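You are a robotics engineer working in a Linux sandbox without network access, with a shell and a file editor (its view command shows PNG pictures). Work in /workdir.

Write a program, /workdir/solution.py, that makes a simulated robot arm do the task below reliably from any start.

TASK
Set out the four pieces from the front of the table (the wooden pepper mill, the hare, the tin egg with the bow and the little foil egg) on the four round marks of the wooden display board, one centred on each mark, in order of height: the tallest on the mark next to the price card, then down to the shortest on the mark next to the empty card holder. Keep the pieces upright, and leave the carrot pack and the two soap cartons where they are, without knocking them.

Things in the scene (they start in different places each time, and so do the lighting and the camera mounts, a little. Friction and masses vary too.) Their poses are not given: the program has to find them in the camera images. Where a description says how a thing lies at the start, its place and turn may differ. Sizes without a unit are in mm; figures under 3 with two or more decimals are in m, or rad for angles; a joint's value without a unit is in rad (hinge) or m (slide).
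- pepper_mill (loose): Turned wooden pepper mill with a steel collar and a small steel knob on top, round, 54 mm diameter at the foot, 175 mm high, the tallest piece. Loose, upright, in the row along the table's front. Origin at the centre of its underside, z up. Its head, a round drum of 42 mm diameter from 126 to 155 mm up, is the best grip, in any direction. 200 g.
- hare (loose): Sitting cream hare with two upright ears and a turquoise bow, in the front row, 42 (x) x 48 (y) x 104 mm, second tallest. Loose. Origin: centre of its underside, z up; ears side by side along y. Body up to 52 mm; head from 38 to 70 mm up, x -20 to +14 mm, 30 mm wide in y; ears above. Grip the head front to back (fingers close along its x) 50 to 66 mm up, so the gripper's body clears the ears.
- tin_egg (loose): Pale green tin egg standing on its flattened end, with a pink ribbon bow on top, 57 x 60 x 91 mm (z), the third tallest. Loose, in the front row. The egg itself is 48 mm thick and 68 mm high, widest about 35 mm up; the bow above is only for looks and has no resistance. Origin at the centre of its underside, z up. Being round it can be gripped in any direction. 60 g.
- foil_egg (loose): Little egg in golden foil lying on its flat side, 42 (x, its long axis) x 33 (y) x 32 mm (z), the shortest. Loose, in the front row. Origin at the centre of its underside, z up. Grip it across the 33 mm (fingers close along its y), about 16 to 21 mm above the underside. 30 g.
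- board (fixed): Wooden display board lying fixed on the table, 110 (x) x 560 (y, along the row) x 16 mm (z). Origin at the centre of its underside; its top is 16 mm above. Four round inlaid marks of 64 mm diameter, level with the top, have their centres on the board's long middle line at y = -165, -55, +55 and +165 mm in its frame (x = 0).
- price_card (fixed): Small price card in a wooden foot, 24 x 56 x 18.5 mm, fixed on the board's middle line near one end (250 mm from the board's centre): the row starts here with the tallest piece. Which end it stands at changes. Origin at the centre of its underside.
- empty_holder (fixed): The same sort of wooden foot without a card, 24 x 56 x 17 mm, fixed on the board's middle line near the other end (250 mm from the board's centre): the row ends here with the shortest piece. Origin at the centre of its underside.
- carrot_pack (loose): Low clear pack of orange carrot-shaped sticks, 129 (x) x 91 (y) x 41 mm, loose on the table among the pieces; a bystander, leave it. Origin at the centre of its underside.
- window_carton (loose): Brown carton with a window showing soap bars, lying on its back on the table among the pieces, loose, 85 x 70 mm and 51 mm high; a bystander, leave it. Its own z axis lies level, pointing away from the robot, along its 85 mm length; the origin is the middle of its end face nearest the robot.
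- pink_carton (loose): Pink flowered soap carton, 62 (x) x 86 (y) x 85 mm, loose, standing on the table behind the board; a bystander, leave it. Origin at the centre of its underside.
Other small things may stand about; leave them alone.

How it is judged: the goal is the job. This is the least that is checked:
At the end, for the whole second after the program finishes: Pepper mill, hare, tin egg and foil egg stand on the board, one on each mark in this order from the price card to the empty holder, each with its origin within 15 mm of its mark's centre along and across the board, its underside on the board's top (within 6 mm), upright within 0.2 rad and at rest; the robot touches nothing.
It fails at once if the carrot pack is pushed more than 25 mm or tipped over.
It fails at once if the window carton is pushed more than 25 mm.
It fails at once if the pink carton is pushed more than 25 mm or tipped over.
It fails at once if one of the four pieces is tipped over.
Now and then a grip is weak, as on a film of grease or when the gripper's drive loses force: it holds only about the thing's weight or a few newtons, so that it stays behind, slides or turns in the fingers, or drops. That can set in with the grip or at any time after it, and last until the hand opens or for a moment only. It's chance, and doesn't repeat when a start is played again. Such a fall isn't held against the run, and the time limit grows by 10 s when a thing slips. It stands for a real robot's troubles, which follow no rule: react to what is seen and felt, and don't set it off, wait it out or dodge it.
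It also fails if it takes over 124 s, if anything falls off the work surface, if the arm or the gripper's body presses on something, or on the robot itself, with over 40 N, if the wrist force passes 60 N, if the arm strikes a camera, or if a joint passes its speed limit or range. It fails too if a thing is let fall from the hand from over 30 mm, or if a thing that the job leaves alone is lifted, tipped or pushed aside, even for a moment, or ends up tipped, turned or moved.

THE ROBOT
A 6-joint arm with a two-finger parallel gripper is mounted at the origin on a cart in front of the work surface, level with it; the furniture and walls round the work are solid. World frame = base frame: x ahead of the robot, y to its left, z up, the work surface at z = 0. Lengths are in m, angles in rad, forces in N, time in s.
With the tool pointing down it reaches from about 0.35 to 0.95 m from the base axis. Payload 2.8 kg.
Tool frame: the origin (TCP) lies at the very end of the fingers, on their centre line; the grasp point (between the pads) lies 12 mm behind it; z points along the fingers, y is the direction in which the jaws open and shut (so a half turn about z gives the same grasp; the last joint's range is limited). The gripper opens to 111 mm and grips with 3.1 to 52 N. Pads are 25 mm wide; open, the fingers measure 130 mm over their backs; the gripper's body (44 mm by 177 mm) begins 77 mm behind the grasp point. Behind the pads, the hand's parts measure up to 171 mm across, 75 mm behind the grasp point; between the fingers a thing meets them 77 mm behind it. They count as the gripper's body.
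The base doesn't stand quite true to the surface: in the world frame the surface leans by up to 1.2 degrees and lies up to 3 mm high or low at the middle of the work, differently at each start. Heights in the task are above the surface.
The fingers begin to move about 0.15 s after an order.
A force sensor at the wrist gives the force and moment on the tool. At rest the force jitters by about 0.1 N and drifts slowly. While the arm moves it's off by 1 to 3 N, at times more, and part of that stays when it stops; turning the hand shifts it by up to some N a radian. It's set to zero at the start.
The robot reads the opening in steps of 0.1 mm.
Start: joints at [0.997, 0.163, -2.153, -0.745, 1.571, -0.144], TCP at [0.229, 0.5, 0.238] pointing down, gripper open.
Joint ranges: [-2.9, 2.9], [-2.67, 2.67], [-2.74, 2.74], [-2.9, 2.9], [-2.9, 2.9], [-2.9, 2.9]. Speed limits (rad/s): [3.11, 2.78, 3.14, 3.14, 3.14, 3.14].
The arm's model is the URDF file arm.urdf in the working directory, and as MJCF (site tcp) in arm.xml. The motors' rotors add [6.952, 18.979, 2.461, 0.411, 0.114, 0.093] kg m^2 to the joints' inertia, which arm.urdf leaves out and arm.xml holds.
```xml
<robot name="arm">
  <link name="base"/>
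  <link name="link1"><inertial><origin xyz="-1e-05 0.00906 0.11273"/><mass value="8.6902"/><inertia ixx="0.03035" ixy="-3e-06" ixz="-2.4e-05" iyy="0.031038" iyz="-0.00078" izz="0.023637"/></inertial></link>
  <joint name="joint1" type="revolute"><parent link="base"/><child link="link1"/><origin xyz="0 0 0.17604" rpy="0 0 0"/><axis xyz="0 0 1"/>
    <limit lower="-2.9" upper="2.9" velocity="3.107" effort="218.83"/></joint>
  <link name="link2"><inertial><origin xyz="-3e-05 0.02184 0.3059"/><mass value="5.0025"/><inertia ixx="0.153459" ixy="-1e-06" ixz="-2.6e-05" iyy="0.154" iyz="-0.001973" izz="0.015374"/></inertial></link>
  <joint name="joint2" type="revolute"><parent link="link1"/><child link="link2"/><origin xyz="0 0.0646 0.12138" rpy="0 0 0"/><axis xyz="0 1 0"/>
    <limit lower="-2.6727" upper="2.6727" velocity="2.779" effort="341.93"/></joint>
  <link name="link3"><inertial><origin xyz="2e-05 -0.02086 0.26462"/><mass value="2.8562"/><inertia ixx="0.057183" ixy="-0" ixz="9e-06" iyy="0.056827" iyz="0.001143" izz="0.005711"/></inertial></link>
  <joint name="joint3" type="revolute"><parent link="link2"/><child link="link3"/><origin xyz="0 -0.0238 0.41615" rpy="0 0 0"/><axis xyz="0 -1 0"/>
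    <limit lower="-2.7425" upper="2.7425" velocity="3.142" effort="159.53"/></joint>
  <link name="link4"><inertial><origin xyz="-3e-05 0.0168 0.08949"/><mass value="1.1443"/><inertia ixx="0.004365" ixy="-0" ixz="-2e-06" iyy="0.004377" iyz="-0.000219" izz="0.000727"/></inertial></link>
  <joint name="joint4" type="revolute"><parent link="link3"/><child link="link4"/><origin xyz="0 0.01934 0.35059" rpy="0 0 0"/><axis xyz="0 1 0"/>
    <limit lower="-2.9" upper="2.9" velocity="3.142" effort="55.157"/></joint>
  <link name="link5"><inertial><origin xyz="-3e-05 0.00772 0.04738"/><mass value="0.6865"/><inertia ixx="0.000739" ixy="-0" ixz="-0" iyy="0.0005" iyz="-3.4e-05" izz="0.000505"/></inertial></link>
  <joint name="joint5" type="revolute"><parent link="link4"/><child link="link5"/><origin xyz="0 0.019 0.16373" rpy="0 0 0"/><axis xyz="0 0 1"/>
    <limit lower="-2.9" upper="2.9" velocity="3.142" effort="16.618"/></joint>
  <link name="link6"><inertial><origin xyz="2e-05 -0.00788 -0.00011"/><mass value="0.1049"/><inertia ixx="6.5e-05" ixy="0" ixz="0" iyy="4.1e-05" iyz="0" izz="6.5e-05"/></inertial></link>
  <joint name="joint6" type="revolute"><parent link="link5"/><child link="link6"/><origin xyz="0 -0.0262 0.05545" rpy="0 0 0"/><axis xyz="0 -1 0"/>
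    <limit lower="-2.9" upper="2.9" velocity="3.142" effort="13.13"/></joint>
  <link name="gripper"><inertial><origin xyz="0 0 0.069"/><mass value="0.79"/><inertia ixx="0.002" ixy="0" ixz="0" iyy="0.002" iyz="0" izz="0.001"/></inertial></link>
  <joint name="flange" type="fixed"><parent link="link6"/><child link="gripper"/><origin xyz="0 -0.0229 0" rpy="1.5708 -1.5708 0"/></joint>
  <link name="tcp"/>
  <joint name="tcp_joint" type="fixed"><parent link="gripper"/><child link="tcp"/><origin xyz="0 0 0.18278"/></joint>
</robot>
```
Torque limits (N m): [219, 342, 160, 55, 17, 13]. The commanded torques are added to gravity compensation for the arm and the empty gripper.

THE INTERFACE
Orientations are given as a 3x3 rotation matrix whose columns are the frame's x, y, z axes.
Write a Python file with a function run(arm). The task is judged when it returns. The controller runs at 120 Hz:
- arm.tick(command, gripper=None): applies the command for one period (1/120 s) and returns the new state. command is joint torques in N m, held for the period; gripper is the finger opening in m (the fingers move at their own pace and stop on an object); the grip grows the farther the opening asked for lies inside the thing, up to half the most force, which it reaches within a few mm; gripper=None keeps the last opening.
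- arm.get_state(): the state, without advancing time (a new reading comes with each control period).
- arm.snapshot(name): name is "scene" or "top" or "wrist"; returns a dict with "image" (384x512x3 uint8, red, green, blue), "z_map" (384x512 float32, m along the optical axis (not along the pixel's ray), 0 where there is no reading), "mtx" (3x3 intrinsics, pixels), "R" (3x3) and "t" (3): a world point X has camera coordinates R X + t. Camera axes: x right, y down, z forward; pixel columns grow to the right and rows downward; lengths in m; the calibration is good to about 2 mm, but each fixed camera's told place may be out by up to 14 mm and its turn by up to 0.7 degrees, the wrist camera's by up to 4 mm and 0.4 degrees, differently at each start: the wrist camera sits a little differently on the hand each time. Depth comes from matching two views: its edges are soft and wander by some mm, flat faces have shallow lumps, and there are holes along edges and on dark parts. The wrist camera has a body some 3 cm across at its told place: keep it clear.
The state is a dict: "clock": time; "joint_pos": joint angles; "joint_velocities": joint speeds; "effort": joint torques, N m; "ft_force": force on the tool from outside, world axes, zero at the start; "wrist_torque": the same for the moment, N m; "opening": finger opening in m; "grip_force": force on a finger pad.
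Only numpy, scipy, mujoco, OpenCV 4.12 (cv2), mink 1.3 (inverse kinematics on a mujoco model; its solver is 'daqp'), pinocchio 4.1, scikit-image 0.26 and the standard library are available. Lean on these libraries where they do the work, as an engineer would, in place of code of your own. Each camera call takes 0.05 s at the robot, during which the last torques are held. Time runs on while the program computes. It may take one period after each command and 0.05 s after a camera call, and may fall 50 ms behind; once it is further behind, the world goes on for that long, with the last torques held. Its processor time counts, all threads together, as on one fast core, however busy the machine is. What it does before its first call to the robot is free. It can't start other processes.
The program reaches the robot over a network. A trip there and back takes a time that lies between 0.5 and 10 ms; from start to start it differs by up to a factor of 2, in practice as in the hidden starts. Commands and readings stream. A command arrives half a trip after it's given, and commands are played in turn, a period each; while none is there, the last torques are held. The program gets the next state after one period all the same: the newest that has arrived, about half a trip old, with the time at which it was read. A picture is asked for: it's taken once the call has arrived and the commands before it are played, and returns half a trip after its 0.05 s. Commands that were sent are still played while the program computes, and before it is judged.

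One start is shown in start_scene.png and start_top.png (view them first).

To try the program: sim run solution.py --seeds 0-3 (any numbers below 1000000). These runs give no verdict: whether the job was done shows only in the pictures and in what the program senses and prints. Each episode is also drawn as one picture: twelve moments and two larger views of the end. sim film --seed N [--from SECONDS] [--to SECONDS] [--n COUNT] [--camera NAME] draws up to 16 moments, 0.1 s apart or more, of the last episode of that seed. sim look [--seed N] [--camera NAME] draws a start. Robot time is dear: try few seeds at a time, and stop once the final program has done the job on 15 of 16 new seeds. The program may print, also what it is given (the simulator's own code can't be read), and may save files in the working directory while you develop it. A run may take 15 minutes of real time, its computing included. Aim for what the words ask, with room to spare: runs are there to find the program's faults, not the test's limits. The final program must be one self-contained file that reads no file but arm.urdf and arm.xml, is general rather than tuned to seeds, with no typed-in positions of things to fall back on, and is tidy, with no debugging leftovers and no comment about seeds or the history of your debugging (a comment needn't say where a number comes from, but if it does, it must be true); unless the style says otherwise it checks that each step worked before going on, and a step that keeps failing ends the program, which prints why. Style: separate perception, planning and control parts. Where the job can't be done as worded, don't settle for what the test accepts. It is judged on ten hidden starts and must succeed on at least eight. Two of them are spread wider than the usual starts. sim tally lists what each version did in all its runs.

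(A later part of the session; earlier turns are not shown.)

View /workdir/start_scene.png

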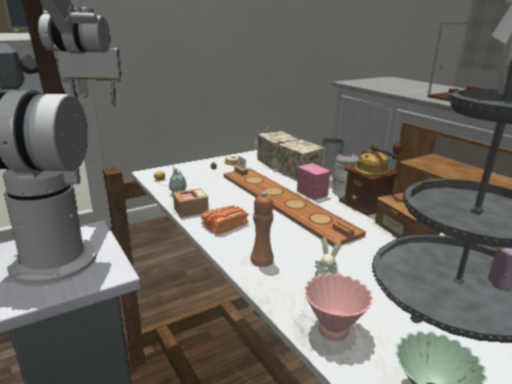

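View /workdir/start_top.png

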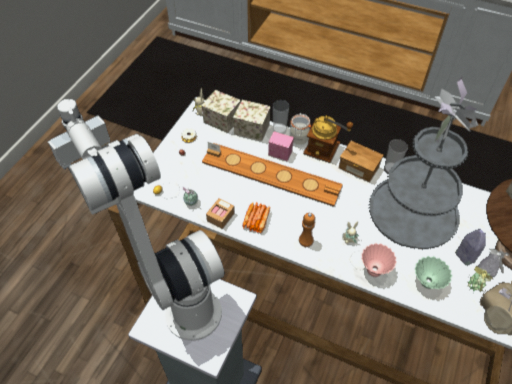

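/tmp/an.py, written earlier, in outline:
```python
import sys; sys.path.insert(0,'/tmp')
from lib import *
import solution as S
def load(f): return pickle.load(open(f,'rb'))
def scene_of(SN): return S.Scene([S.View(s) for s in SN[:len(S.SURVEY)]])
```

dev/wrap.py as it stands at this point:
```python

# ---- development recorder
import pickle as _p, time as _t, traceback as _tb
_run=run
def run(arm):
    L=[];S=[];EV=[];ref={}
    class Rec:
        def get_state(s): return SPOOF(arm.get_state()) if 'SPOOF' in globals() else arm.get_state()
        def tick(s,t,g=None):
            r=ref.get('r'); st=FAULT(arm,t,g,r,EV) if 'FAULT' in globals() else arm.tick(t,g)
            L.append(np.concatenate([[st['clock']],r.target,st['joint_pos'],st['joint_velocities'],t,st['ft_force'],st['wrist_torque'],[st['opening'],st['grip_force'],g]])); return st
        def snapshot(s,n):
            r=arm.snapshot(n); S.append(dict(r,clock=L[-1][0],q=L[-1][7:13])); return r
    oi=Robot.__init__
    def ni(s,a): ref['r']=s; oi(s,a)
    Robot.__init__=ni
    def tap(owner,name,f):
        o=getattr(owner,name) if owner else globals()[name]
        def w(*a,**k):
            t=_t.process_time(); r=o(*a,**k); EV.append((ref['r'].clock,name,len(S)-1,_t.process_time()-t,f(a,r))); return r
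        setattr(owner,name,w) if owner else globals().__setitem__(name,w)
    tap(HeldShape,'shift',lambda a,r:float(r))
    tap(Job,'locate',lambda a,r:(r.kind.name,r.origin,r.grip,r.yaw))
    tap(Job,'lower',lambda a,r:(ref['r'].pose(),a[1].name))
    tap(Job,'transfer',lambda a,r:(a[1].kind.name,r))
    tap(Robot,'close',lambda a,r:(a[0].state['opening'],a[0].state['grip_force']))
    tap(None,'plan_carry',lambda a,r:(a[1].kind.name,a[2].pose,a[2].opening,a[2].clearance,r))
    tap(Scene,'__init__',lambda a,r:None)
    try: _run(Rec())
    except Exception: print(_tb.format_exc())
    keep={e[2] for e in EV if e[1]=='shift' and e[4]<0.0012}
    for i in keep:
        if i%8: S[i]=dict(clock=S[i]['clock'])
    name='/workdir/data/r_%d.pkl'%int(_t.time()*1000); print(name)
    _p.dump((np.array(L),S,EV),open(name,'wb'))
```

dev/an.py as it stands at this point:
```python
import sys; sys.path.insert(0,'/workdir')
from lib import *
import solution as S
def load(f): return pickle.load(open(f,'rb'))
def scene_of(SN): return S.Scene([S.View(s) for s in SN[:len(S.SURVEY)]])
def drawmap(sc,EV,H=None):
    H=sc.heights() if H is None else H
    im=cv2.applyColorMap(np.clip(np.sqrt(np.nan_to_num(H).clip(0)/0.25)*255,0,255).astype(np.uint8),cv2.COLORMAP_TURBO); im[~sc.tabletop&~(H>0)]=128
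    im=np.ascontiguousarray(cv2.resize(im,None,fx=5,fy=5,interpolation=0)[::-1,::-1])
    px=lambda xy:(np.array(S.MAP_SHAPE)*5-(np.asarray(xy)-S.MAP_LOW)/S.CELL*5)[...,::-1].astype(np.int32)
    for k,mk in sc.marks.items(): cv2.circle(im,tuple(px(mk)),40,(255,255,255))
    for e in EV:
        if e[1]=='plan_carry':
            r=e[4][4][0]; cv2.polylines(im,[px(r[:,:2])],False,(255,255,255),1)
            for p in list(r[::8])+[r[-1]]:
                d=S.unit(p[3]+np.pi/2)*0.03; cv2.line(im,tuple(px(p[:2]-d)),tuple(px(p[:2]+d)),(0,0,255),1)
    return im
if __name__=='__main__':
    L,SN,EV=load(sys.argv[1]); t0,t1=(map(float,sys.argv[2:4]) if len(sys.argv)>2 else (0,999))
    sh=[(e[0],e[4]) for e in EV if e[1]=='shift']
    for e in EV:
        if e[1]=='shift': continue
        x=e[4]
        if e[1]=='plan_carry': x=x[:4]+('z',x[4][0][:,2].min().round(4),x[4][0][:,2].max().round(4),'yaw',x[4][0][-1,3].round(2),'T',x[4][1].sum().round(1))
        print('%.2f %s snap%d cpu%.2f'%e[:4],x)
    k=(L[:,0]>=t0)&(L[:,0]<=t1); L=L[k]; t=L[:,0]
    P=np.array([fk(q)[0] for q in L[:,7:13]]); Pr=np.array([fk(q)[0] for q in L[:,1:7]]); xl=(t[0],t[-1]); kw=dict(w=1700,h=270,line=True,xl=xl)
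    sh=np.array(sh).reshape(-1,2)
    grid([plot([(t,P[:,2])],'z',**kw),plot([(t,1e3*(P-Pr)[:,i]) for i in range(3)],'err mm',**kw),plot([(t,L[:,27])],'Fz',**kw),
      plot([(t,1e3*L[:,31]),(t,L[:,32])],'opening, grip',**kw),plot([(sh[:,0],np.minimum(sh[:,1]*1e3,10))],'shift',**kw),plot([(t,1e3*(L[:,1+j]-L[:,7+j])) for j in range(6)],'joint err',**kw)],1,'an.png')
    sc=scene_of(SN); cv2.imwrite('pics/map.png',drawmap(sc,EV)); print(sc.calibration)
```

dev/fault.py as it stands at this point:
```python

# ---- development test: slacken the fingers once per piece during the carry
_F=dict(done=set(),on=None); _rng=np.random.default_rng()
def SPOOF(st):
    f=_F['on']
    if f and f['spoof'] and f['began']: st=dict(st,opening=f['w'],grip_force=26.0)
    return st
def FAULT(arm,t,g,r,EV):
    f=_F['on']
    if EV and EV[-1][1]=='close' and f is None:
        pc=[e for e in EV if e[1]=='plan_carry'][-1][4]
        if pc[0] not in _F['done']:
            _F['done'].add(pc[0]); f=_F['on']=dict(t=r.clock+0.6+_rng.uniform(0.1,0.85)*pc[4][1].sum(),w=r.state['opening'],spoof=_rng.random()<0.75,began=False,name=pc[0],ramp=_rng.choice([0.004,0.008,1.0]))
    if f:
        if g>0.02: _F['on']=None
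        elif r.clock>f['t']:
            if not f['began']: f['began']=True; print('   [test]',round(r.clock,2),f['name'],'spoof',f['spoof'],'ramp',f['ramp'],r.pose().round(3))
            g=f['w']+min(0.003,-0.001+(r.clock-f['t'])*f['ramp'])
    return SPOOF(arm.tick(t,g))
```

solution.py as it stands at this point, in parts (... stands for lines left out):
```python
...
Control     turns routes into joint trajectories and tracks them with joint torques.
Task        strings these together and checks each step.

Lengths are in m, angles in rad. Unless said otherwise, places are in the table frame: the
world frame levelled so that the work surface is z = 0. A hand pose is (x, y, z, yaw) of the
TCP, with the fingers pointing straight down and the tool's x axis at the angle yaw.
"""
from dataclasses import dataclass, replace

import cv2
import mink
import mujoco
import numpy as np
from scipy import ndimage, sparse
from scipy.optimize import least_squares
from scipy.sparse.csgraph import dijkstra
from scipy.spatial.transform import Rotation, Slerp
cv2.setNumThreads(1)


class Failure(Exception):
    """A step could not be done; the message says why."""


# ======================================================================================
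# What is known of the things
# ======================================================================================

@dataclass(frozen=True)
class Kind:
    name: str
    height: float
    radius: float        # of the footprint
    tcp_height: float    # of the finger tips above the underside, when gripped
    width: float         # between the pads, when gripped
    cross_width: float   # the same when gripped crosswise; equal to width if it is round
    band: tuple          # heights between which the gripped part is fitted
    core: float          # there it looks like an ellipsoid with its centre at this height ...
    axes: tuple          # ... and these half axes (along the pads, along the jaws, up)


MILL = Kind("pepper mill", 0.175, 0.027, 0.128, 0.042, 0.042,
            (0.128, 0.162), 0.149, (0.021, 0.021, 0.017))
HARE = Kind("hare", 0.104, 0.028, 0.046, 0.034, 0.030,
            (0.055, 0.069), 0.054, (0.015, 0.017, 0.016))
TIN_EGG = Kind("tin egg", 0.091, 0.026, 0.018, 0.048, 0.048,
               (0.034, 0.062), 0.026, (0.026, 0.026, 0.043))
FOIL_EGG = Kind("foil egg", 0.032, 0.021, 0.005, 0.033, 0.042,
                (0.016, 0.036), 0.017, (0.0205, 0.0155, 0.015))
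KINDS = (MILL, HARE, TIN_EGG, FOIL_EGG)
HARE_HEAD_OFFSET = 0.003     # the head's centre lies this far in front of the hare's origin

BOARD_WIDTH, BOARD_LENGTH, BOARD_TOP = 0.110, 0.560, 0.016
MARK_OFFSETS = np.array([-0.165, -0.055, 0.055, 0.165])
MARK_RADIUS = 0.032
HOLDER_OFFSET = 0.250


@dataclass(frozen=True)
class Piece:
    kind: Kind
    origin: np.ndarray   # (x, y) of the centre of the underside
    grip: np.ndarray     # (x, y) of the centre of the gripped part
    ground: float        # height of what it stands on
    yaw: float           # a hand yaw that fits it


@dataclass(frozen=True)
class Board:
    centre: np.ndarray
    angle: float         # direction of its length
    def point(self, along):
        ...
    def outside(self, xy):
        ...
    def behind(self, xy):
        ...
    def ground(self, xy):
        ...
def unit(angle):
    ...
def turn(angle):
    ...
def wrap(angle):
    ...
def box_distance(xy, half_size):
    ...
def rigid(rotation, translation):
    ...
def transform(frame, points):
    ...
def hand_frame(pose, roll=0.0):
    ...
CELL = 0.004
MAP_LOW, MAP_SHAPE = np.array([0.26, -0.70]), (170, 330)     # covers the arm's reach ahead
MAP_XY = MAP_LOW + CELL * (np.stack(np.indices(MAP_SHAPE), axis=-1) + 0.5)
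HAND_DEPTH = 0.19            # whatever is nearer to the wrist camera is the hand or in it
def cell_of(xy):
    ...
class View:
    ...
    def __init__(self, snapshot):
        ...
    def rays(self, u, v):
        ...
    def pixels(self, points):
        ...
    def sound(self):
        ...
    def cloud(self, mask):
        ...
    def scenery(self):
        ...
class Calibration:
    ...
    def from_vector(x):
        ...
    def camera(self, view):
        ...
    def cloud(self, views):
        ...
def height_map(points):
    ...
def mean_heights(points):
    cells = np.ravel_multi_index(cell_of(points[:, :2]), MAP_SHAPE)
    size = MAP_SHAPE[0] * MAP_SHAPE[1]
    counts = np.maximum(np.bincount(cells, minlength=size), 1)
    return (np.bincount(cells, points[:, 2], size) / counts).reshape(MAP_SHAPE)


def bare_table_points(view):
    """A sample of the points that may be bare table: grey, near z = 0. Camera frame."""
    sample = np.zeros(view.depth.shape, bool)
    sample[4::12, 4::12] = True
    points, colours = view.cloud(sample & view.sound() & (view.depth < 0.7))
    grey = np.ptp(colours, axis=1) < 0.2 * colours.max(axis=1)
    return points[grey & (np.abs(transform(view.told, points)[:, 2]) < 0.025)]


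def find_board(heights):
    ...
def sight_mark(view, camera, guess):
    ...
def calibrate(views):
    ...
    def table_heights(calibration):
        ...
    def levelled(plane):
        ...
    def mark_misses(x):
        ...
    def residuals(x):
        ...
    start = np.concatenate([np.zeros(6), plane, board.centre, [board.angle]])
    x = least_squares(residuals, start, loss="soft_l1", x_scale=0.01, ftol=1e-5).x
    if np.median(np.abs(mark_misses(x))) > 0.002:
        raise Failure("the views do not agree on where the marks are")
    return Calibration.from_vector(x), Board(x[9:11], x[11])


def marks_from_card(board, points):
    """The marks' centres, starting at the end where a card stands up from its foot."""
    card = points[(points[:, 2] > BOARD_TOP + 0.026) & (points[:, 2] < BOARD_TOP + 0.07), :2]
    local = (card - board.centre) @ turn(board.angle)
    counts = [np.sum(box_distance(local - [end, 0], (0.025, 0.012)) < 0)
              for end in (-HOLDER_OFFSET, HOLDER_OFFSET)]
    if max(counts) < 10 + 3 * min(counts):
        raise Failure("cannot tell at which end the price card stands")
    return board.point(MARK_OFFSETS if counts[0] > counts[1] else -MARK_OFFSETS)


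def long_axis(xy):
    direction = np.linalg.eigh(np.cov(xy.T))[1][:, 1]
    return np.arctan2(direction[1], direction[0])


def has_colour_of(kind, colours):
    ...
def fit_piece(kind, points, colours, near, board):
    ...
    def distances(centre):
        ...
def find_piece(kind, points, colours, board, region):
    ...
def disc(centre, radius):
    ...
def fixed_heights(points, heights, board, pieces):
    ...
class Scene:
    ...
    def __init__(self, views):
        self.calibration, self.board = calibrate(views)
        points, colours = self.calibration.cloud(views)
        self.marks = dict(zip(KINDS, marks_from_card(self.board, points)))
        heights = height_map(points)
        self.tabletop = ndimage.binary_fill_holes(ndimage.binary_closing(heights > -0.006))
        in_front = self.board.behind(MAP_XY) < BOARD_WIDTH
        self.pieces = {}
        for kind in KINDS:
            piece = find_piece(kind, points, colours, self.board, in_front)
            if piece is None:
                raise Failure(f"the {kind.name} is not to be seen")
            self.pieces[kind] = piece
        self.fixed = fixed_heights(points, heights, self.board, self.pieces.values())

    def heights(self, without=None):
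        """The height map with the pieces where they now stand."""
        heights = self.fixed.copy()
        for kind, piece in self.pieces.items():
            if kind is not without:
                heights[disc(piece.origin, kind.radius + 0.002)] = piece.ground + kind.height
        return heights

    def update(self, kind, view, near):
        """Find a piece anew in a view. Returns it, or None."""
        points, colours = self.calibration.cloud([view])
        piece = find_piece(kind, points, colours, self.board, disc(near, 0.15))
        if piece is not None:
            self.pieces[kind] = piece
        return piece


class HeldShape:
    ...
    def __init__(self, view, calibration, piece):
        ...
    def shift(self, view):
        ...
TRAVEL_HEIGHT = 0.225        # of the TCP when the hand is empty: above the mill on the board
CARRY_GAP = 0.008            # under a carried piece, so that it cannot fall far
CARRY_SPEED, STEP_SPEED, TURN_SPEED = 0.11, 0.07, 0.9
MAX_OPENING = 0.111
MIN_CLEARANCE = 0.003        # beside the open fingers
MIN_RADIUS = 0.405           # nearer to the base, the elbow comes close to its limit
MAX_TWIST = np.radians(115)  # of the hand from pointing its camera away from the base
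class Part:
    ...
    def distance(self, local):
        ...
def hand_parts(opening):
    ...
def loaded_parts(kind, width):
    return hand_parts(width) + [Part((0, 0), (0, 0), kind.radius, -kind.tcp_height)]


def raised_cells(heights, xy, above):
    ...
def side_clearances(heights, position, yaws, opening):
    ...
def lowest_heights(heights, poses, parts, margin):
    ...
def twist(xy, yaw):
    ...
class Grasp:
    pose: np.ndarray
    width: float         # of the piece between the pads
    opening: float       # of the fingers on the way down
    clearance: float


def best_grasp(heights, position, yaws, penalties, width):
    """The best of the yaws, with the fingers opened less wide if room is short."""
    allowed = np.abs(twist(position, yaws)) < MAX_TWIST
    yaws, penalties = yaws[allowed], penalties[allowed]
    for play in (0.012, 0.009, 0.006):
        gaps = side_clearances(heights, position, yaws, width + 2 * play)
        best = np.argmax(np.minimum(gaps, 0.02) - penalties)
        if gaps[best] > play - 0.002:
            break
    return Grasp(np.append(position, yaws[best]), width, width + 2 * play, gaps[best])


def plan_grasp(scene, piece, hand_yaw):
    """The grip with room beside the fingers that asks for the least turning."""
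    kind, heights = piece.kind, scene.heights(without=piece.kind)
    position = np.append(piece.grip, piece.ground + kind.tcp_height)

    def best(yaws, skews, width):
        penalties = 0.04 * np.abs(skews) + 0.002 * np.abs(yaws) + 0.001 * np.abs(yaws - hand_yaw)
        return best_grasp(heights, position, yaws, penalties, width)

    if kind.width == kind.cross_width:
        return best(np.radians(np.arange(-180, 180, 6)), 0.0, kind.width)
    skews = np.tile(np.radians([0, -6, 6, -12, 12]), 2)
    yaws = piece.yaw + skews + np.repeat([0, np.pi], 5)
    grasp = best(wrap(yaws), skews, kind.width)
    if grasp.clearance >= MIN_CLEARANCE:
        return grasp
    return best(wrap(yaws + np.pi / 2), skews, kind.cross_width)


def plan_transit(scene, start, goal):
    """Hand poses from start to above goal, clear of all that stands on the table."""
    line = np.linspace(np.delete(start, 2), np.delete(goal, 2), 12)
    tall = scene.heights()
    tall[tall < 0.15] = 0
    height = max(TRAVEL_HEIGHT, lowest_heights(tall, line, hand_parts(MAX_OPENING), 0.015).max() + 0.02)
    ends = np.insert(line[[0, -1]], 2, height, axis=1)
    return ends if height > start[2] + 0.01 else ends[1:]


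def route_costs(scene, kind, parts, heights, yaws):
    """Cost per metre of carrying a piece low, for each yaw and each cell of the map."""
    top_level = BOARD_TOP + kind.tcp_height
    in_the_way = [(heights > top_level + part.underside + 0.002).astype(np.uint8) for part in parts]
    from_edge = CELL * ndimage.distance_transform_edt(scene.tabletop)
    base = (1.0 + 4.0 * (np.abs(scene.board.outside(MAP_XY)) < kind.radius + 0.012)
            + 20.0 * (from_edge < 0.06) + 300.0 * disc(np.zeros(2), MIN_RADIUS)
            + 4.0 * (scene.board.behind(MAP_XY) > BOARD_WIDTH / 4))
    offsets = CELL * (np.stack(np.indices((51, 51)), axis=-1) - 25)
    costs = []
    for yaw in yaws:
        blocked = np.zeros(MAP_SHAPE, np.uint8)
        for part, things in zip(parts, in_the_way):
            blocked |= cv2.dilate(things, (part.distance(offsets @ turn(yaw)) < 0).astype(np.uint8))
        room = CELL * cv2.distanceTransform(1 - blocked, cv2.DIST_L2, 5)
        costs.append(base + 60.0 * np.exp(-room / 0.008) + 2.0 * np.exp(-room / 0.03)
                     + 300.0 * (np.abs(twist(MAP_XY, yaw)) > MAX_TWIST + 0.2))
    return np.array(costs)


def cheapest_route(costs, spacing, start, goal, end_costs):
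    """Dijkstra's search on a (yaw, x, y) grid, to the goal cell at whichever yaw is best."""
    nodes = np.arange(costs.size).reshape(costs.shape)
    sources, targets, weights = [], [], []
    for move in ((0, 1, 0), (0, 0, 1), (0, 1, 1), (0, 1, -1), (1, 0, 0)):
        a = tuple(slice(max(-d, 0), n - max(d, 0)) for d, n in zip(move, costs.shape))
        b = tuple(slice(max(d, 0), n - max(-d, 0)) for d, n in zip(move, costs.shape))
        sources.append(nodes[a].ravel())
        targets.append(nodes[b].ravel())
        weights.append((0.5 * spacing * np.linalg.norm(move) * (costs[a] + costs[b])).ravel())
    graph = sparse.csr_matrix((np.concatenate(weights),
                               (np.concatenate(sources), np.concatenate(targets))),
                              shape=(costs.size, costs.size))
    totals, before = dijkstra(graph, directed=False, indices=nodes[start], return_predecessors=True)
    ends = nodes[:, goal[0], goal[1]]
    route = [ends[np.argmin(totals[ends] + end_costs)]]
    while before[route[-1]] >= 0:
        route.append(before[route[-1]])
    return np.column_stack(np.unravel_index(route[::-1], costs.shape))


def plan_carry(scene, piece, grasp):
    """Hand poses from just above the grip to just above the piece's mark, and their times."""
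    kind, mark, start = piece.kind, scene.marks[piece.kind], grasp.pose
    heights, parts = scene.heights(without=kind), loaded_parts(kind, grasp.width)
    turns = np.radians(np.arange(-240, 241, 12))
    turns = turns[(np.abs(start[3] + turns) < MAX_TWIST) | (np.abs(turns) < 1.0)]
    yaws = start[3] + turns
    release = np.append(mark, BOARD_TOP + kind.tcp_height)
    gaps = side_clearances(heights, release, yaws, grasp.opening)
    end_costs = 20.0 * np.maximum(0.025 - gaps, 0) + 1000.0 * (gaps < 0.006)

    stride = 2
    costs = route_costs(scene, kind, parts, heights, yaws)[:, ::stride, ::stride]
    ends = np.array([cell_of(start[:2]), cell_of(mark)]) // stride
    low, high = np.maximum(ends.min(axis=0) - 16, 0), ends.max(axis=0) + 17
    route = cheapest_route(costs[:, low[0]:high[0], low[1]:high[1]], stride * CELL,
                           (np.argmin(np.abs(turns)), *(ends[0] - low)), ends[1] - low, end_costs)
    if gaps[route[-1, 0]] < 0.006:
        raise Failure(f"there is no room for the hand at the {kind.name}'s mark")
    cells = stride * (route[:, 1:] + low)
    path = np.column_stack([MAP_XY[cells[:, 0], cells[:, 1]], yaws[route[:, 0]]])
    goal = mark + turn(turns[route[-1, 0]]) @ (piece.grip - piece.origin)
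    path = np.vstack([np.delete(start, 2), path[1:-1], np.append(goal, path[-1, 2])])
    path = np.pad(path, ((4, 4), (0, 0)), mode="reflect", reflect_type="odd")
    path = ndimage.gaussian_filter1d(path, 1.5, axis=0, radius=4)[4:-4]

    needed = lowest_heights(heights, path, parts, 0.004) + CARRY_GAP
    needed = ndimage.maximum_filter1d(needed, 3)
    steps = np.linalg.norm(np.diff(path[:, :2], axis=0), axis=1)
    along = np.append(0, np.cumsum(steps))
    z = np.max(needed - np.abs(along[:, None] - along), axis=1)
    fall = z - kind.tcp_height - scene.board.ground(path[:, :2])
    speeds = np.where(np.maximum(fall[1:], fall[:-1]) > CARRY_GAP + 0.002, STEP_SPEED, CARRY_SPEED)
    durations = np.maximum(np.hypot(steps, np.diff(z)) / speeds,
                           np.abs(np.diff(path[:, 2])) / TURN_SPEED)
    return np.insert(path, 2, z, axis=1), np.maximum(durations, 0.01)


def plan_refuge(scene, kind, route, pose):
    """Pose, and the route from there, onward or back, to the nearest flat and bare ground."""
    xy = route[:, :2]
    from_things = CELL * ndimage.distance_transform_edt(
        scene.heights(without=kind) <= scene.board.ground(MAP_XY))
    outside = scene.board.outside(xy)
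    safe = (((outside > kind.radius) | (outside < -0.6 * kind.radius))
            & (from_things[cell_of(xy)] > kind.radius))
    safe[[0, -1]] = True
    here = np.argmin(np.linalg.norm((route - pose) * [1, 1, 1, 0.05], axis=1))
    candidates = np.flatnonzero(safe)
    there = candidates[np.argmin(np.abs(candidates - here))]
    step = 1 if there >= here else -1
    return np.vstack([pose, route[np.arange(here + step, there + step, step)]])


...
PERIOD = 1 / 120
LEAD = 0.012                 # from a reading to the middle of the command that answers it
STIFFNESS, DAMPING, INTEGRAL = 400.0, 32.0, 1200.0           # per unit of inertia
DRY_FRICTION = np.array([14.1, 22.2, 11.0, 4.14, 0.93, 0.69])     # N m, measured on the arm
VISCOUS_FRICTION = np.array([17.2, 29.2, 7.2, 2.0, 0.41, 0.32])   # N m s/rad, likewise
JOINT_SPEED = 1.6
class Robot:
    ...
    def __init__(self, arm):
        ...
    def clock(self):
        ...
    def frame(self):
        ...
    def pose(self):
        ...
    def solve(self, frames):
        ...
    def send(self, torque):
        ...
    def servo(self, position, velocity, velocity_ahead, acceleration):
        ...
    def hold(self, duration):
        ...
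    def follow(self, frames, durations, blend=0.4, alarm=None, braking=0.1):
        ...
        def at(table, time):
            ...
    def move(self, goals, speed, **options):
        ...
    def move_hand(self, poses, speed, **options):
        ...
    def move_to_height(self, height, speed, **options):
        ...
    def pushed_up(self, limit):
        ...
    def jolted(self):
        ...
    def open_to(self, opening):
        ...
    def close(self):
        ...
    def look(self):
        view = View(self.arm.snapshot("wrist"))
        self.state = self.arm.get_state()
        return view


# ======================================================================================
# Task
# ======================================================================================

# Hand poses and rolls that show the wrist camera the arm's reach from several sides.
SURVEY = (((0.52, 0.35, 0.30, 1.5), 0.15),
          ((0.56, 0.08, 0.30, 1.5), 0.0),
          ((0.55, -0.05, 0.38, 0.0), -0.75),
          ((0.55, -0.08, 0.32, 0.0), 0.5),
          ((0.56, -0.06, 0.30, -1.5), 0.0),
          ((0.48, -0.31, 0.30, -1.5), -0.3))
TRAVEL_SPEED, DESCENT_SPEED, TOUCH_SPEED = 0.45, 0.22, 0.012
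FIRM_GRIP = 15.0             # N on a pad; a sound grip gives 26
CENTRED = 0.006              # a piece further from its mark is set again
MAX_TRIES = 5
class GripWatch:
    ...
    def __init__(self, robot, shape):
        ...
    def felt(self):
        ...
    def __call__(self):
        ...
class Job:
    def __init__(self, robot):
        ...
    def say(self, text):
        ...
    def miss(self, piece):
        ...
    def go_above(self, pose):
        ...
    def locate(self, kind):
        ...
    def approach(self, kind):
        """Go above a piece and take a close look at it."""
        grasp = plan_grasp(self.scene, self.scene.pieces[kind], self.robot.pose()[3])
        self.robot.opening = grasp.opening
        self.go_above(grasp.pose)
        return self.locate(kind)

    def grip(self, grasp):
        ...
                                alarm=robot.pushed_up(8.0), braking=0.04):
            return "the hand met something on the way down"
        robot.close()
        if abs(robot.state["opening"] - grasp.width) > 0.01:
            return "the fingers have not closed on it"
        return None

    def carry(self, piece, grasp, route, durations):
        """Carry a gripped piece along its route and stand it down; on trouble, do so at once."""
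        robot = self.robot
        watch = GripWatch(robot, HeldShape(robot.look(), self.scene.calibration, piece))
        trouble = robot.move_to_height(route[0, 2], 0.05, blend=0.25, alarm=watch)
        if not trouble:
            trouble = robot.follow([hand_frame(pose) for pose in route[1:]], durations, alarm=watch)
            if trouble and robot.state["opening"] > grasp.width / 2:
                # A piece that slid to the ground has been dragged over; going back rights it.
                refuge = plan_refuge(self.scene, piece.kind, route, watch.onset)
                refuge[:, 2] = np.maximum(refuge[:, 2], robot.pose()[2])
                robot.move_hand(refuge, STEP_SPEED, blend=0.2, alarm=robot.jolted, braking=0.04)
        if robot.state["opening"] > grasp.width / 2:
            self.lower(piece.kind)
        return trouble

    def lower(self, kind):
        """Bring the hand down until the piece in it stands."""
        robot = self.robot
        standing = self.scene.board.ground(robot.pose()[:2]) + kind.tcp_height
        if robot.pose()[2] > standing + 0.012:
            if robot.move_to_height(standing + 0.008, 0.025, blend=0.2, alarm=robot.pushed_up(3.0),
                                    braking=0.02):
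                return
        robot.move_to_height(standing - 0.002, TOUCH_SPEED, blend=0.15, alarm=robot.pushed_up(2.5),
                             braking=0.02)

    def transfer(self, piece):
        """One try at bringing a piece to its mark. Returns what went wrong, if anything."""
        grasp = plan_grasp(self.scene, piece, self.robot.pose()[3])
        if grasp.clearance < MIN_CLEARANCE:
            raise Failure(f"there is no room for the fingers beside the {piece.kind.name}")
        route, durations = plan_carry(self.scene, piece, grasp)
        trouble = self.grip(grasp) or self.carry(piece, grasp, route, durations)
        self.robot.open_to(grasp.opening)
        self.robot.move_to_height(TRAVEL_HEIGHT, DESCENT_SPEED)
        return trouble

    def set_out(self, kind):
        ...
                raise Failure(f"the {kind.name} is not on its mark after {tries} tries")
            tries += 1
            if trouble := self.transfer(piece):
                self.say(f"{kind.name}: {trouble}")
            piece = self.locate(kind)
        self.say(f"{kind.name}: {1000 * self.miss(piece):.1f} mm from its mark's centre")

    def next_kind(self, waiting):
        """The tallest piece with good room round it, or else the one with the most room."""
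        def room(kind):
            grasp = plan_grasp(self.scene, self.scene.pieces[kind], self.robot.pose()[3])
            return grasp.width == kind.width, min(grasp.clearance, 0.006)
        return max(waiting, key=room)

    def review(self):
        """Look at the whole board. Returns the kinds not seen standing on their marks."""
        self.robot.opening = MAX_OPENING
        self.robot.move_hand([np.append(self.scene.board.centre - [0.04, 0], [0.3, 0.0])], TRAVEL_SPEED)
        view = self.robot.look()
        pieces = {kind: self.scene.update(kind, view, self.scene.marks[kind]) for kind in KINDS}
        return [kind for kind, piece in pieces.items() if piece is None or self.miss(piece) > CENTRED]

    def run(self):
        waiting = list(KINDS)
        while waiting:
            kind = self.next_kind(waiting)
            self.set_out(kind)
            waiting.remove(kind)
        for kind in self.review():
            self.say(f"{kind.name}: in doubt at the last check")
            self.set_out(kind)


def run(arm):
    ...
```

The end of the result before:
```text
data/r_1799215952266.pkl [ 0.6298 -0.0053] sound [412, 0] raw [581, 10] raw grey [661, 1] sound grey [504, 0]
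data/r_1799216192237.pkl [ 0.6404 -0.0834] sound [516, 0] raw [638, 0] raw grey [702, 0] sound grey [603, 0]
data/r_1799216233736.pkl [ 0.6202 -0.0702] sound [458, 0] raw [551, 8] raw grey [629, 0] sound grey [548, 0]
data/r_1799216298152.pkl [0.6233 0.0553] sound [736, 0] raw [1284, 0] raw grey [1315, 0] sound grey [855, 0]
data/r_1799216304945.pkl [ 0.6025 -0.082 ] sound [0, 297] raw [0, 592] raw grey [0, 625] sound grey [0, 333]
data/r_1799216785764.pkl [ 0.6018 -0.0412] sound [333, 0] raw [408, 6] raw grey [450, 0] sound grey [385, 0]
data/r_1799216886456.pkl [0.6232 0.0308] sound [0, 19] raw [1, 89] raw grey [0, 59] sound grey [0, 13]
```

```bash
cd /workdir; python - <<'E'
s=open('solution.py').read()
def rep(a,b):
    global s
    assert s.count(a)==1,(s.count(a),a)
    s=s.replace(a,b)
a=s.index("def marks_from_card"); b=s.index("def long_axis")
s=s[:a]+'''def marks_from_card(board, calibration, views):
    """The marks' centres, starting at the end where a grey card stands up from its foot."""
    counts = np.zeros(2)
    for view in views:
        # The card is thin and seen from above, so readings on edges count too.
        points, colours = view.cloud(view.depth > HAND_DEPTH)
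        points = transform(calibration.camera(view), points)
        level = (points[:, 2] > BOARD_TOP + 0.022) & (points[:, 2] < BOARD_TOP + 0.07)
        local = (points[level][is_grey(colours[level]), :2] - board.centre) @ turn(board.angle)
        counts += [np.sum(box_distance(local - [end, 0], (0.025, 0.012)) < 0)
                   for end in (-HOLDER_OFFSET, HOLDER_OFFSET)]
    if counts.max() < 10 + 3 * counts.min():
        raise Failure("cannot tell at which end the price card stands")
    return board.point(MARK_OFFSETS if counts[0] > counts[1] else -MARK_OFFSETS)


'''+s[b:]
rep("marks_from_card(self.board, points)","marks_from_card(self.board, self.calibration, views)")
rep('''def bare_table_points(view):''','''def is_grey(colours):
    return np.ptp(colours, axis=1) < 0.28 * colours.max(axis=1)


def bare_table_points(view):''')
rep('''    grey = np.ptp(colours, axis=1) < 0.2 * colours.max(axis=1)
    return points[grey & (''','''    return points[is_grey(colours) & (''')
rep('''SURVEY = (((0.52, 0.35, 0.30, 1.5), 0.15),
''','''SURVEY = (((0.41, 0.32, 0.30, 1.5), 0.15),
          ((0.56, 0.35, 0.30, 1.5), 0.15),
''')
rep("((0.48, -0.31, 0.30, -1.5), -0.3))","((0.43, -0.30, 0.30, -1.5), -0.3))")
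# planning
rep('''        penalties = 0.04 * np.abs(skews) + 0.002 * np.abs(yaws) + 0.001 * np.abs(yaws - hand_yaw)
''','''        penalties = (0.04 * np.abs(skews) + 0.004 * np.abs(np.sin(yaws - scene.board.angle))
                     + 0.001 * np.abs(twist(position, yaws)))
''')
rep('''def plan_grasp(scene, piece, hand_yaw):
    """The grip with room beside the fingers that asks for the least turning."""''','''def plan_grasp(scene, piece):
    """A grip with room beside the fingers, the jaws across the board if the choice is free."""''')
rep('''    base = (1.0 + 4.0 * (np.abs(scene.board.outside(MAP_XY)) < kind.radius + 0.012)
            + 20.0 * (from_edge < 0.06) + 300.0 * disc(np.zeros(2), MIN_RADIUS)
''','''    on_step = np.abs(scene.board.outside(MAP_XY)) < kind.radius + 0.012
    base = (1.0 + 20.0 * (from_edge < 0.06) + 300.0 * disc(np.zeros(2), MIN_RADIUS)
''')
rep('''        costs.append(base + 60.0 * np.exp(-room / 0.008) + 2.0 * np.exp(-room / 0.03)
                     + 300.0 *''','''        # With the jaws across the board's edge, the pads keep a piece that slips from toppling off.
        costs.append(base + on_step * (4.0 + 6.0 * abs(np.sin(yaw - scene.board.angle)))
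                     + 2.0 * np.exp(-room / 0.03) + 60.0 * np.exp(-room / 0.008) + 60.0 * (room < 0.006)
                     + 300.0 *''')
rep('''    route = [ends[np.argmin(totals[ends] + end_costs)]]
''','''    totals = totals[ends] + end_costs
    route = [ends[np.argmin(totals)]]
''')
rep("    return np.column_stack(np.unravel_index(route[::-1], costs.shape))","    return np.column_stack(np.unravel_index(route[::-1], costs.shape)), totals.min()")
rep("    route = cheapest_route(costs[:, low[0]:high[0], low[1]:high[1]], stride * CELL,\n                           (","    route, cost = cheapest_route(costs[:, low[0]:high[0], low[1]:high[1]], stride * CELL,\n                                 (")
rep("    return np.insert(path, 2, z, axis=1), np.maximum(durations, 0.01)","    return np.insert(path, 2, z, axis=1), np.maximum(durations, 0.01), cost")
open('solution.py','w').write(s)
E
cat > dev/v12.py <<'E'
from an import *
import itertools,functools,dataclasses
S.SURVEY=S.SURVEY[:6]
for f in sorted(glob.glob('data/r_*')):
    L,SN,EV=load(f); sc=scene_of(SN); p0=dict(sc.pieces)
    @functools.cache
    def c(done,k):
        sc.pieces={kk:(dataclasses.replace(p,origin=sc.marks[kk],ground=.016) if kk in done else p) for kk,p in p0.items()}
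        g=S.plan_grasp(sc,p0[k]); r=S.plan_carry(sc,p0[k],g); return np.array([r[2],r[1].sum(),r[0][:,2].max()-k.tcp_height,g.clearance])
    res=[]
    for o in itertools.permutations(S.KINDS):
        x=np.array([c(frozenset(o[:i]),o[i]) for i in range(4)]); res.append((x[:,0].sum(),''.join(k.name[0] for k in o),x))
    done=[]
    for i in range(4): done.append(min([k for k in S.KINDS if k not in done],key=lambda k:c(frozenset(done),k)[0]))
    gr=''.join(k.name[0] for k in done); print(f)
    for n,r in (('tall',res[0]),('best',min(res,key=lambda r:r[0])),('greedy',[r for r in res if r[1]==gr][0])): print('  %6s'%n,r[1],'%.1f'%r[0],r[2][:,0].round(1),'T %.1f'%r[2][:,1].sum(),'lift %.3f clear %.3f'%(r[2][:,2].max(),r[2][:,3].min()))
E
OMP_NUM_THREADS=1 OPENBLAS_NUM_THREADS=1 python dev/v12.py
```

```text
data/r_1799215952266.pkl
    tall phtf 3.3 [0.6 1.1 0.7 0.8] T 13.7 lift 0.024 clear 0.039
    best pfth 3.3 [0.6 0.8 0.7 1.1] T 13.6 lift 0.024 clear 0.039
  greedy ptfh 3.3 [0.6 0.7 0.8 1.1] T 13.6 lift 0.024 clear 0.039
data/r_1799216192237.pkl
    tall phtf 2.7 [0.5 0.6 0.6 1. ] T 11.3 lift 0.024 clear 0.050
    best phtf 2.7 [0.5 0.6 0.6 1. ] T 11.3 lift 0.024 clear 0.050
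  greedy pthf 2.7 [0.5 0.6 0.6 1. ] T 11.3 lift 0.024 clear 0.050
data/r_1799216233736.pkl
    tall phtf 4.1 [0.6 1.1 1.7 0.6] T 15.4 lift 0.024 clear 0.032
    best phft 4.1 [0.6 1.1 0.6 1.7] T 15.4 lift 0.024 clear 0.032
  greedy ptfh 5.3 [0.6 1.  1.3 2.4] T 15.9 lift 0.029 clear 0.004
data/r_1799216298152.pkl
    tall phtf 12.2 [0.9 3.1 0.9 7.4] T 26.2 lift 0.024 clear 0.019
    best fpth 5.0 [0.9 0.9 1.  2.2] T 18.6 lift 0.024 clear 0.019
  greedy pthf 12.2 [0.9 0.9 3.1 7.4] T 26.2 lift 0.024 clear 0.019
data/r_1799216304945.pkl
    tall phtf 5.7 [0.7 1.1 0.5 3.5] T 19.7 lift 0.024 clear 0.007
    best pfth 4.9 [0.7 2.3 0.5 1.4] T 18.5 lift 0.024 clear 0.007
  greedy tphf 6.0 [0.5 0.7 1.4 3.5] T 19.7 lift 0.024 clear 0.007
data/r_1799216785764.pkl
    tall phtf 4.1 [0.5 0.9 2.  0.7] T 14.5 lift 0.024 clear 0.035
    best hpft 4.0 [0.9 0.5 0.7 2. ] T 14.5 lift 0.024 clear 0.035
  greedy phft 4.0 [0.5 0.9 0.7 2. ] T 14.5 lift 0.024 clear 0.035
data/r_1799216886456.pkl
    tall phtf 10.2 [1.  7.1 0.9 1.4] T 20.7 lift 0.099 clear 0.011
    best pthf 4.0 [1.  0.7 0.9 1.4] T 17.3 lift 0.024 clear 0.011
  greedy thfp 5.2 [0.7 0.9 1.6 2. ] T 18.1 lift 0.024 clear 0.011
```

```bash
cd /workdir; python - <<'E'
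s=open('solution.py').read()
def rep(a,b):
    global s
    assert s.count(a)==1,(s.count(a),a)
    s=s.replace(a,b)
rep("from dataclasses import dataclass, replace\n","import copy\nfrom dataclasses import dataclass, replace\nfrom functools import cache\nfrom itertools import permutations\n")
rep('''    def update(self, kind, view, near):''','''    def after(self, kinds):
        """The scene as it will be once these pieces stand on their marks."""
        future = copy.copy(self)
        future.pieces = self.pieces | {
            kind: replace(self.pieces[kind], origin=self.marks[kind], ground=BOARD_TOP) for kind in kinds}
        return future

    def update(self, kind, view, near):''')
rep('''def best_grasp(''','''@dataclass(frozen=True)
class Route:
    poses: np.ndarray
    durations: np.ndarray    # from each pose to the next
    cost: float


def best_grasp(''')
rep('''    """Hand poses from just above the grip to just above the piece's mark, and their times."""''',
'''    """A low route for the hand, from just above the grip to just above the piece's mark."""''')
rep("    return np.insert(path, 2, z, axis=1), np.maximum(durations, 0.01), cost","    return Route(np.insert(path, 2, z, axis=1), np.maximum(durations, 0.01), cost)")
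a=s.index("def plan_refuge"); b=s.index("# ======================================================================================\n# Control")
s=s[:a]+'''def plan_order(scene):
    """An order in which no piece is hemmed in or has its way barred; by height if that will do."""
    @cache
    def difficulty(kind, placed):
        future, piece = scene.after(placed), scene.pieces[kind]
        try:
            grasp = plan_grasp(future, piece)
            route = plan_carry(future, piece, grasp)
        except Failure:
            return 1000.0
        return (route.cost - 2.0 * np.linalg.norm(piece.origin - scene.marks[kind])
                + 200.0 * max(0.010 - grasp.clearance, 0) + 10.0 * (grasp.width != kind.width))

    def difficulties(order):
        return (difficulty(kind, frozenset(order[:i])) for i, kind in enumerate(order))

    for order in permutations(KINDS):
        if all(value < 1.3 for value in difficulties(order)):
            return order
    return min(permutations(KINDS), key=lambda order: sum(difficulties(order)))


def plan_refuge(scene, kind, route, pose, onward):
    """Pose, and the route from there, onward or back, to the first flat and bare ground."""
    xy = route.poses[:, :2]
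    from_things = CELL * ndimage.distance_transform_edt(
        scene.heights(without=kind) <= scene.board.ground(MAP_XY))
    outside = scene.board.outside(xy)
    safe = (((outside > kind.radius) | (outside < -0.6 * kind.radius))
            & (from_things[cell_of(xy)] > kind.radius))
    safe[[0, -1]] = True
    index = np.argmin(np.linalg.norm((route.poses - pose) * [1, 1, 1, 0.05], axis=1))
    poses = [pose]
    while not safe[index]:
        index += 1 if onward else -1
        poses.append(route.poses[index])
    return np.array(poses)


'''+s[b:]
rep('''    grasp = best(wrap(yaws), skews, kind.width)
    if grasp.clearance >= MIN_CLEARANCE:
        return grasp
    return best(wrap(yaws + np.pi / 2), skews, kind.cross_width)
''','''    return best(wrap(yaws), skews, kind.width)
''') if False else None
a=s.index("    def best(yaws, skews, width):"); b=s.index("def plan_transit")
s=s[:a]+'''    if kind.width == kind.cross_width:
        skews, choices = 0.0, [(np.radians(np.arange(-180, 180, 6)), kind.width)]
    else:
        skews = np.tile(np.radians([0, -6, 6, -12, 12]), 2)
        square = piece.yaw + skews + np.repeat([0, np.pi], 5)
        choices = [(wrap(square), kind.width), (wrap(square + np.pi / 2), kind.cross_width)]
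    for yaws, width in choices:
        penalties = (0.04 * np.abs(skews) + 0.004 * np.abs(np.sin(yaws - scene.board.angle))
                     + 0.001 * np.abs(twist(position, yaws)))
        grasp = best_grasp(heights, position, yaws, penalties, width)
        if grasp.clearance >= MIN_CLEARANCE:
            return grasp
    raise Failure(f"there is no room for the fingers beside the {kind.name}")


'''+s[b:]
s=s.replace("kind.tcp_height)\n\n    if kind.width == kind.cross_width:","kind.tcp_height)\n    if kind.width == kind.cross_width:")
rep("plan_grasp(self.scene, self.scene.pieces[kind], self.robot.pose()[3])\n        self.robot.opening","plan_grasp(self.scene, self.scene.pieces[kind])\n        self.robot.opening")
a=s.index("    def carry(self"); b=s.index("    def lower(self")
s=s[:a]+'''    def carry(self, piece, grasp, route):
        """Carry a gripped piece along its route and stand it down; on trouble, do so at once."""
        robot = self.robot
        shape = HeldShape(robot.look(), self.scene.calibration, piece)
        watch = GripWatch(robot, shape)
        trouble = robot.move_to_height(route.poses[0, 2], 0.05, blend=0.25, alarm=watch)
        if not trouble:
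            frames = [hand_frame(pose) for pose in route.poses[1:]]
            trouble = robot.follow(frames, route.durations, alarm=watch)
            if trouble and robot.state["opening"] > grasp.width / 2:
                # A piece that slid to the ground has been dragged aslant; going back rights it.
                clears_board = shape.shift(robot.look()) < CARRY_GAP + 0.005
                refuge = plan_refuge(self.scene, piece.kind, route, watch.onset, onward=clears_board)
                refuge[:, 2] = np.maximum(refuge[:, 2], robot.pose()[2])
                robot.move_hand(refuge, STEP_SPEED, blend=0.2, alarm=robot.jolted, braking=0.04)
        if robot.state["opening"] > grasp.width / 2:
            self.lower(piece.kind)
        return trouble

'''+s[b:]
rep('''        grasp = plan_grasp(self.scene, piece, self.robot.pose()[3])
        if grasp.clearance < MIN_CLEARANCE:
            raise Failure(f"there is no room for the fingers beside the {piece.kind.name}")
        route, durations = plan_carry(self.scene, piece, grasp)
        trouble = self.grip(grasp) or self.carry(piece, grasp, route, durations)
''','''        grasp = plan_grasp(self.scene, piece)
        route = plan_carry(self.scene, piece, grasp)
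        trouble = self.grip(grasp) or self.carry(piece, grasp, route)
''')
a=s.index("    def next_kind"); b=s.index("    def review")
s=s[:a]+s[b:]
rep('''        waiting = list(KINDS)
        while waiting:
            kind = self.next_kind(waiting)
            self.set_out(kind)
            waiting.remove(kind)
''','''        for kind in plan_order(self.scene):
            self.set_out(kind)
''')
open('solution.py','w').write(s)
w=open('dev/wrap.py').read()
w=w.replace("a[2].clearance,r))","a[2].clearance,(r.poses,r.durations,r.cost)))")
w=w.replace("    tap(Scene,","    tap(None,'plan_order',lambda a,r:(EV.__setitem__(slice(None),[e for e in EV if e[1]!='plan_carry']),[k.name for k in r])[1])\n    tap(Scene,")
w=w.replace("if i%8: S[i]","if True: S[i]")
open('dev/wrap.py','w').write(w)
E
cat > dev/v13.py <<'E'
from an import *
import time
for f in sorted(glob.glob('data/r_*')):
    L,SN,EV=load(f); sc=S.Scene([S.View(s) for s in SN[:EV[0][2]+1]]); t=time.process_time(); o=S.plan_order(sc); print(f,[k.name for k in o],round(time.process_time()-t,2))
    for i,k in enumerate(o):
        fu=sc.after(o[:i]); g=S.plan_grasp(fu,sc.pieces[k]); r=S.plan_carry(fu,sc.pieces[k],g); print('   ',k.name,'yaw %.2f %.2f'%(g.pose[3],r.poses[-1,3]),'T %.1f lift %.3f'%(r.durations.sum(),r.poses[:,2].max()-k.tcp_height),S.plan_refuge(fu,k,r,r.poses[-8],True).shape)
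E
sed -i 's/def scene_of(SN): return S.Scene(\[S.View(s) for s in SN\[:len(S.SURVEY)\]\])/def scene_of(SN): return S.Scene([S.View(s) for s in SN[:len(S.SURVEY)] if s["clock"]<10.2])/' dev/an.py
OMP_NUM_THREADS=1 OPENBLAS_NUM_THREADS=1 python dev/v13.py
```

```text
data/r_1799215952266.pkl ['pepper mill', 'hare', 'tin egg', 'foil egg'] 1.09
    pepper mill yaw -1.68 -1.68 T 2.5 lift 0.024 (1, 4)
    hare yaw -1.17 -1.58 T 4.5 lift 0.024 (3, 4)
    tin egg yaw 1.36 1.36 T 2.6 lift 0.024 (1, 4)
    foil egg yaw 1.82 1.40 T 4.2 lift 0.024 (3, 4)
data/r_1799216192237.pkl ['pepper mill', 'hare', 'tin egg', 'foil egg'] 0.92
    pepper mill yaw -1.68 -1.68 T 1.5 lift 0.024 (2, 4)
    hare yaw -1.27 -1.69 T 2.3 lift 0.024 (4, 4)
    tin egg yaw 1.47 1.47 T 2.1 lift 0.024 (4, 4)
    foil egg yaw 0.74 1.37 T 5.4 lift 0.024 (4, 4)
data/r_1799216233736.pkl ['pepper mill', 'hare', 'tin egg', 'foil egg'] 0.74
    pepper mill yaw -1.68 -1.68 T 2.7 lift 0.024 (1, 4)
    hare yaw 1.90 1.48 T 5.1 lift 0.024 (1, 4)
    tin egg yaw -1.68 -1.05 T 4.5 lift 0.024 (4, 4)
    foil egg yaw 0.68 1.52 T 3.2 lift 0.024 (3, 4)
data/r_1799216298152.pkl ['foil egg', 'pepper mill', 'tin egg', 'hare'] 6.42
    foil egg yaw -1.23 -1.65 T 5.0 lift 0.024 (1, 4)
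    pepper mill yaw 1.47 1.47 T 4.2 lift 0.024 (1, 4)
    tin egg yaw 1.47 1.47 T 4.4 lift 0.024 (4, 4)
    hare yaw 0.11 -0.94 T 5.0 lift 0.024 (3, 4)
data/r_1799216304945.pkl ['pepper mill', 'foil egg', 'hare', 'tin egg'] 2.92
    pepper mill yaw 1.47 1.47 T 2.3 lift 0.024 (4, 4)
    foil egg yaw -0.12 -1.80 T 8.9 lift 0.024 (1, 4)
    hare yaw -0.14 -1.61 T 5.7 lift 0.024 (1, 4)
    tin egg yaw -1.68 -1.68 T 1.6 lift 0.024 (4, 4)
data/r_1799216785764.pkl ['pepper mill', 'hare', 'tin egg', 'foil egg'] 1.17
    pepper mill yaw -1.68 -1.68 T 1.6 lift 0.024 (4, 4)
    hare yaw 0.94 1.57 T 4.3 lift 0.024 (1, 4)
    tin egg yaw -1.68 -1.05 T 5.2 lift 0.024 (3, 4)
    foil egg yaw 1.30 1.51 T 3.4 lift 0.024 (3, 4)
data/r_1799216886456.pkl ['pepper mill', 'tin egg', 'hare', 'foil egg'] 1.48
    pepper mill yaw -1.57 -1.57 T 5.1 lift 0.024 (1, 4)
    tin egg yaw 1.47 1.47 T 2.9 lift 0.024 (1, 4)
    hare yaw 1.14 1.56 T 4.0 lift 0.024 (4, 4)
    foil egg yaw -0.10 -1.56 T 5.3 lift 0.024 (3, 4)
```

```bash
cd /workdir; python - <<'E'
s=open('solution.py').read()
def rep(a,b):
    global s
    assert s.count(a)==1,(s.count(a),a)
    s=s.replace(a,b)
rep('''def plan_transit(''','''def plan_release(scene, kind, pose, width):
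    """How wide the fingers can open at pose without touching anything."""
    heights = scene.heights(without=kind)
    room = side_clearances(heights, pose[:3], pose[3:], width)[0]
    return width + 2 * np.clip(room - MIN_CLEARANCE, 0.004, 0.012)


def plan_transit(''')
rep('''        self.robot.open_to(grasp.opening)
        self.robot.move_to_height(TRAVEL''','''        self.robot.open_to(plan_release(self.scene, piece.kind, self.robot.pose(), grasp.width))
        self.robot.move_to_height(TRAVEL''')
open('solution.py','w').write(s)
w=open('dev/wrap.py').read()
w=w.replace("tap(Scene,'__init__',lambda a,r:None)","tap(Scene,'__init__',lambda a,r:globals().__setitem__('_SC',a[0]))")
open('dev/wrap.py','w').write(w)
f=open('dev/fault.py').read()
f=f.replace("ramp=_rng.choice([0.004,0.008,1.0]))","ramp=1.0,d=_rng.uniform(0.005,0.04),t0=r.clock+0.8); f['t']=1e9")
f=f.replace("    if f:\n        if g>0.02","    if f:\n        if f['t']==1e9 and r.clock>f['t0'] and _SC.board.outside(r.pose()[:2])<f['d']: f['t']=r.clock; print('   [test] outside',round(float(_SC.board.outside(r.pose()[:2])),3))\n        if g>0.02")
f=f.replace("min(0.003,","min(0.002,")
open('dev/fault_edge.py','w').write(f)
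E
cat solution.py dev/wrap.py dev/fault_edge.py > dev/rec_fault.py; time sim run dev/rec_fault.py --seeds 5,7,12 | tee -a dev/runs.log
```

```text
seed 5: ran (90.15 s, 2.84 s of it while the program computed)
  peaks (forces smoothed over 0.04 s; joint_speed as a share of its limit): {'wrist_N': 3.99, 'joint_speed': 0.51}
  printed:
       [test] outside 0.007
       [test] 16.12 pepper mill spoof True ramp 1.0 [ 0.552 -0.117  0.152 -1.571]
     19.9 s  pepper mill: it has moved in the hand
     29.3 s  pepper mill: 1.2 mm from its mark's centre
       [test] outside 0.022
       [test] 37.34 tin egg spoof True ramp 1.0 [0.546 0.029 0.042 1.466]
     41.8 s  tin egg: it has moved in the hand
     48.9 s  tin egg: 0.6 mm from its mark's centre
       [test] outside 0.037
       [test] 56.7 hare spoof True ramp 1.0 [0.535 0.087 0.068 1.541]
     60.0 s  hare: it has moved in the hand
     67.8 s  hare: 0.2 mm from its mark's centre
     75.1 s  foil egg: the grip is weak
     87.3 s  foil egg: 1.0 mm from its mark's centre
    All four pieces stand on their marks.
    /workdir/data/r_1799217571505.pkl
seed 7: ran (62.24 s, 2.23 s of it while the program computed)
  peaks (forces smoothed over 0.04 s; joint_speed as a share of its limit): {'wrist_N': 4.82, 'joint_speed': 0.51}
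  printed:
     15.6 s  pepper mill: the grip is weak
     22.8 s  pepper mill: 0.5 mm from its mark's centre
       [test] outside 0.01
       [test] 30.26 hare spoof True ramp 1.0 [0.549 0.094 0.07  1.533]
     34.2 s  hare: it has moved in the hand
     43.4 s  hare: 0.8 mm from its mark's centre
       [test] outside 0.028
       [test] 53.37 tin egg spoof True ramp 1.0 [ 0.519 -0.057  0.042 -1.047]
     58.5 s  tin egg: it has moved in the hand
    Stopped: the tin egg is not to be seen standing upright.
    /workdir/data/r_1799217516879.pkl
seed 12: stopped at 45.43 s: the program stopped with an error, or used up its computing time (45.43 s, 3.81 s of it while the program computed)
  peaks (forces smoothed over 0.04 s; joint_speed as a share of its limit): {'wrist_N': 4.17, 'joint_speed': 0.51}
  printed:
    Traceback (most recent call last):
      File "/workdir/dev/rec_fault.py", line 1132, in run
        _p.dump((np.array(L),S,EV),open(name,'wb'))
        ~~~~~~~^^^^^^^^^^^^^^^^^^^^^^^^^^^^^^^^^^^^
    OSError: [Errno 27] File too large
       [test] outside 0.019
       [test] 18.51 tin egg spoof True ramp 1.0 [ 0.52  -0.15   0.042 -1.676]
     22.9 s  tin egg: it has moved in the hand
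     31.7 s  tin egg: 0.2 mm from its mark's centre
       [test] outside 0.011
       [test] 39.27 pepper mill spoof True ramp 1.0 [ 0.528 -0.149  0.152 -1.676]
     43.0 s  pepper mill: it has moved in the hand
    Stopped: the pepper mill is not to be seen standing upright.
    /workdir/data/r_1799217451459.pkl
seed 5 drawn, picture: /workdir/pics/film_14_5.png
seed 7 drawn, picture: /workdir/pics/film_14_7.png
seed 12 drawn, picture: /workdir/pics/film_14_12.png
3 run

real	4m15.931s
user	0m0.043s
sys	0m0.016s
```

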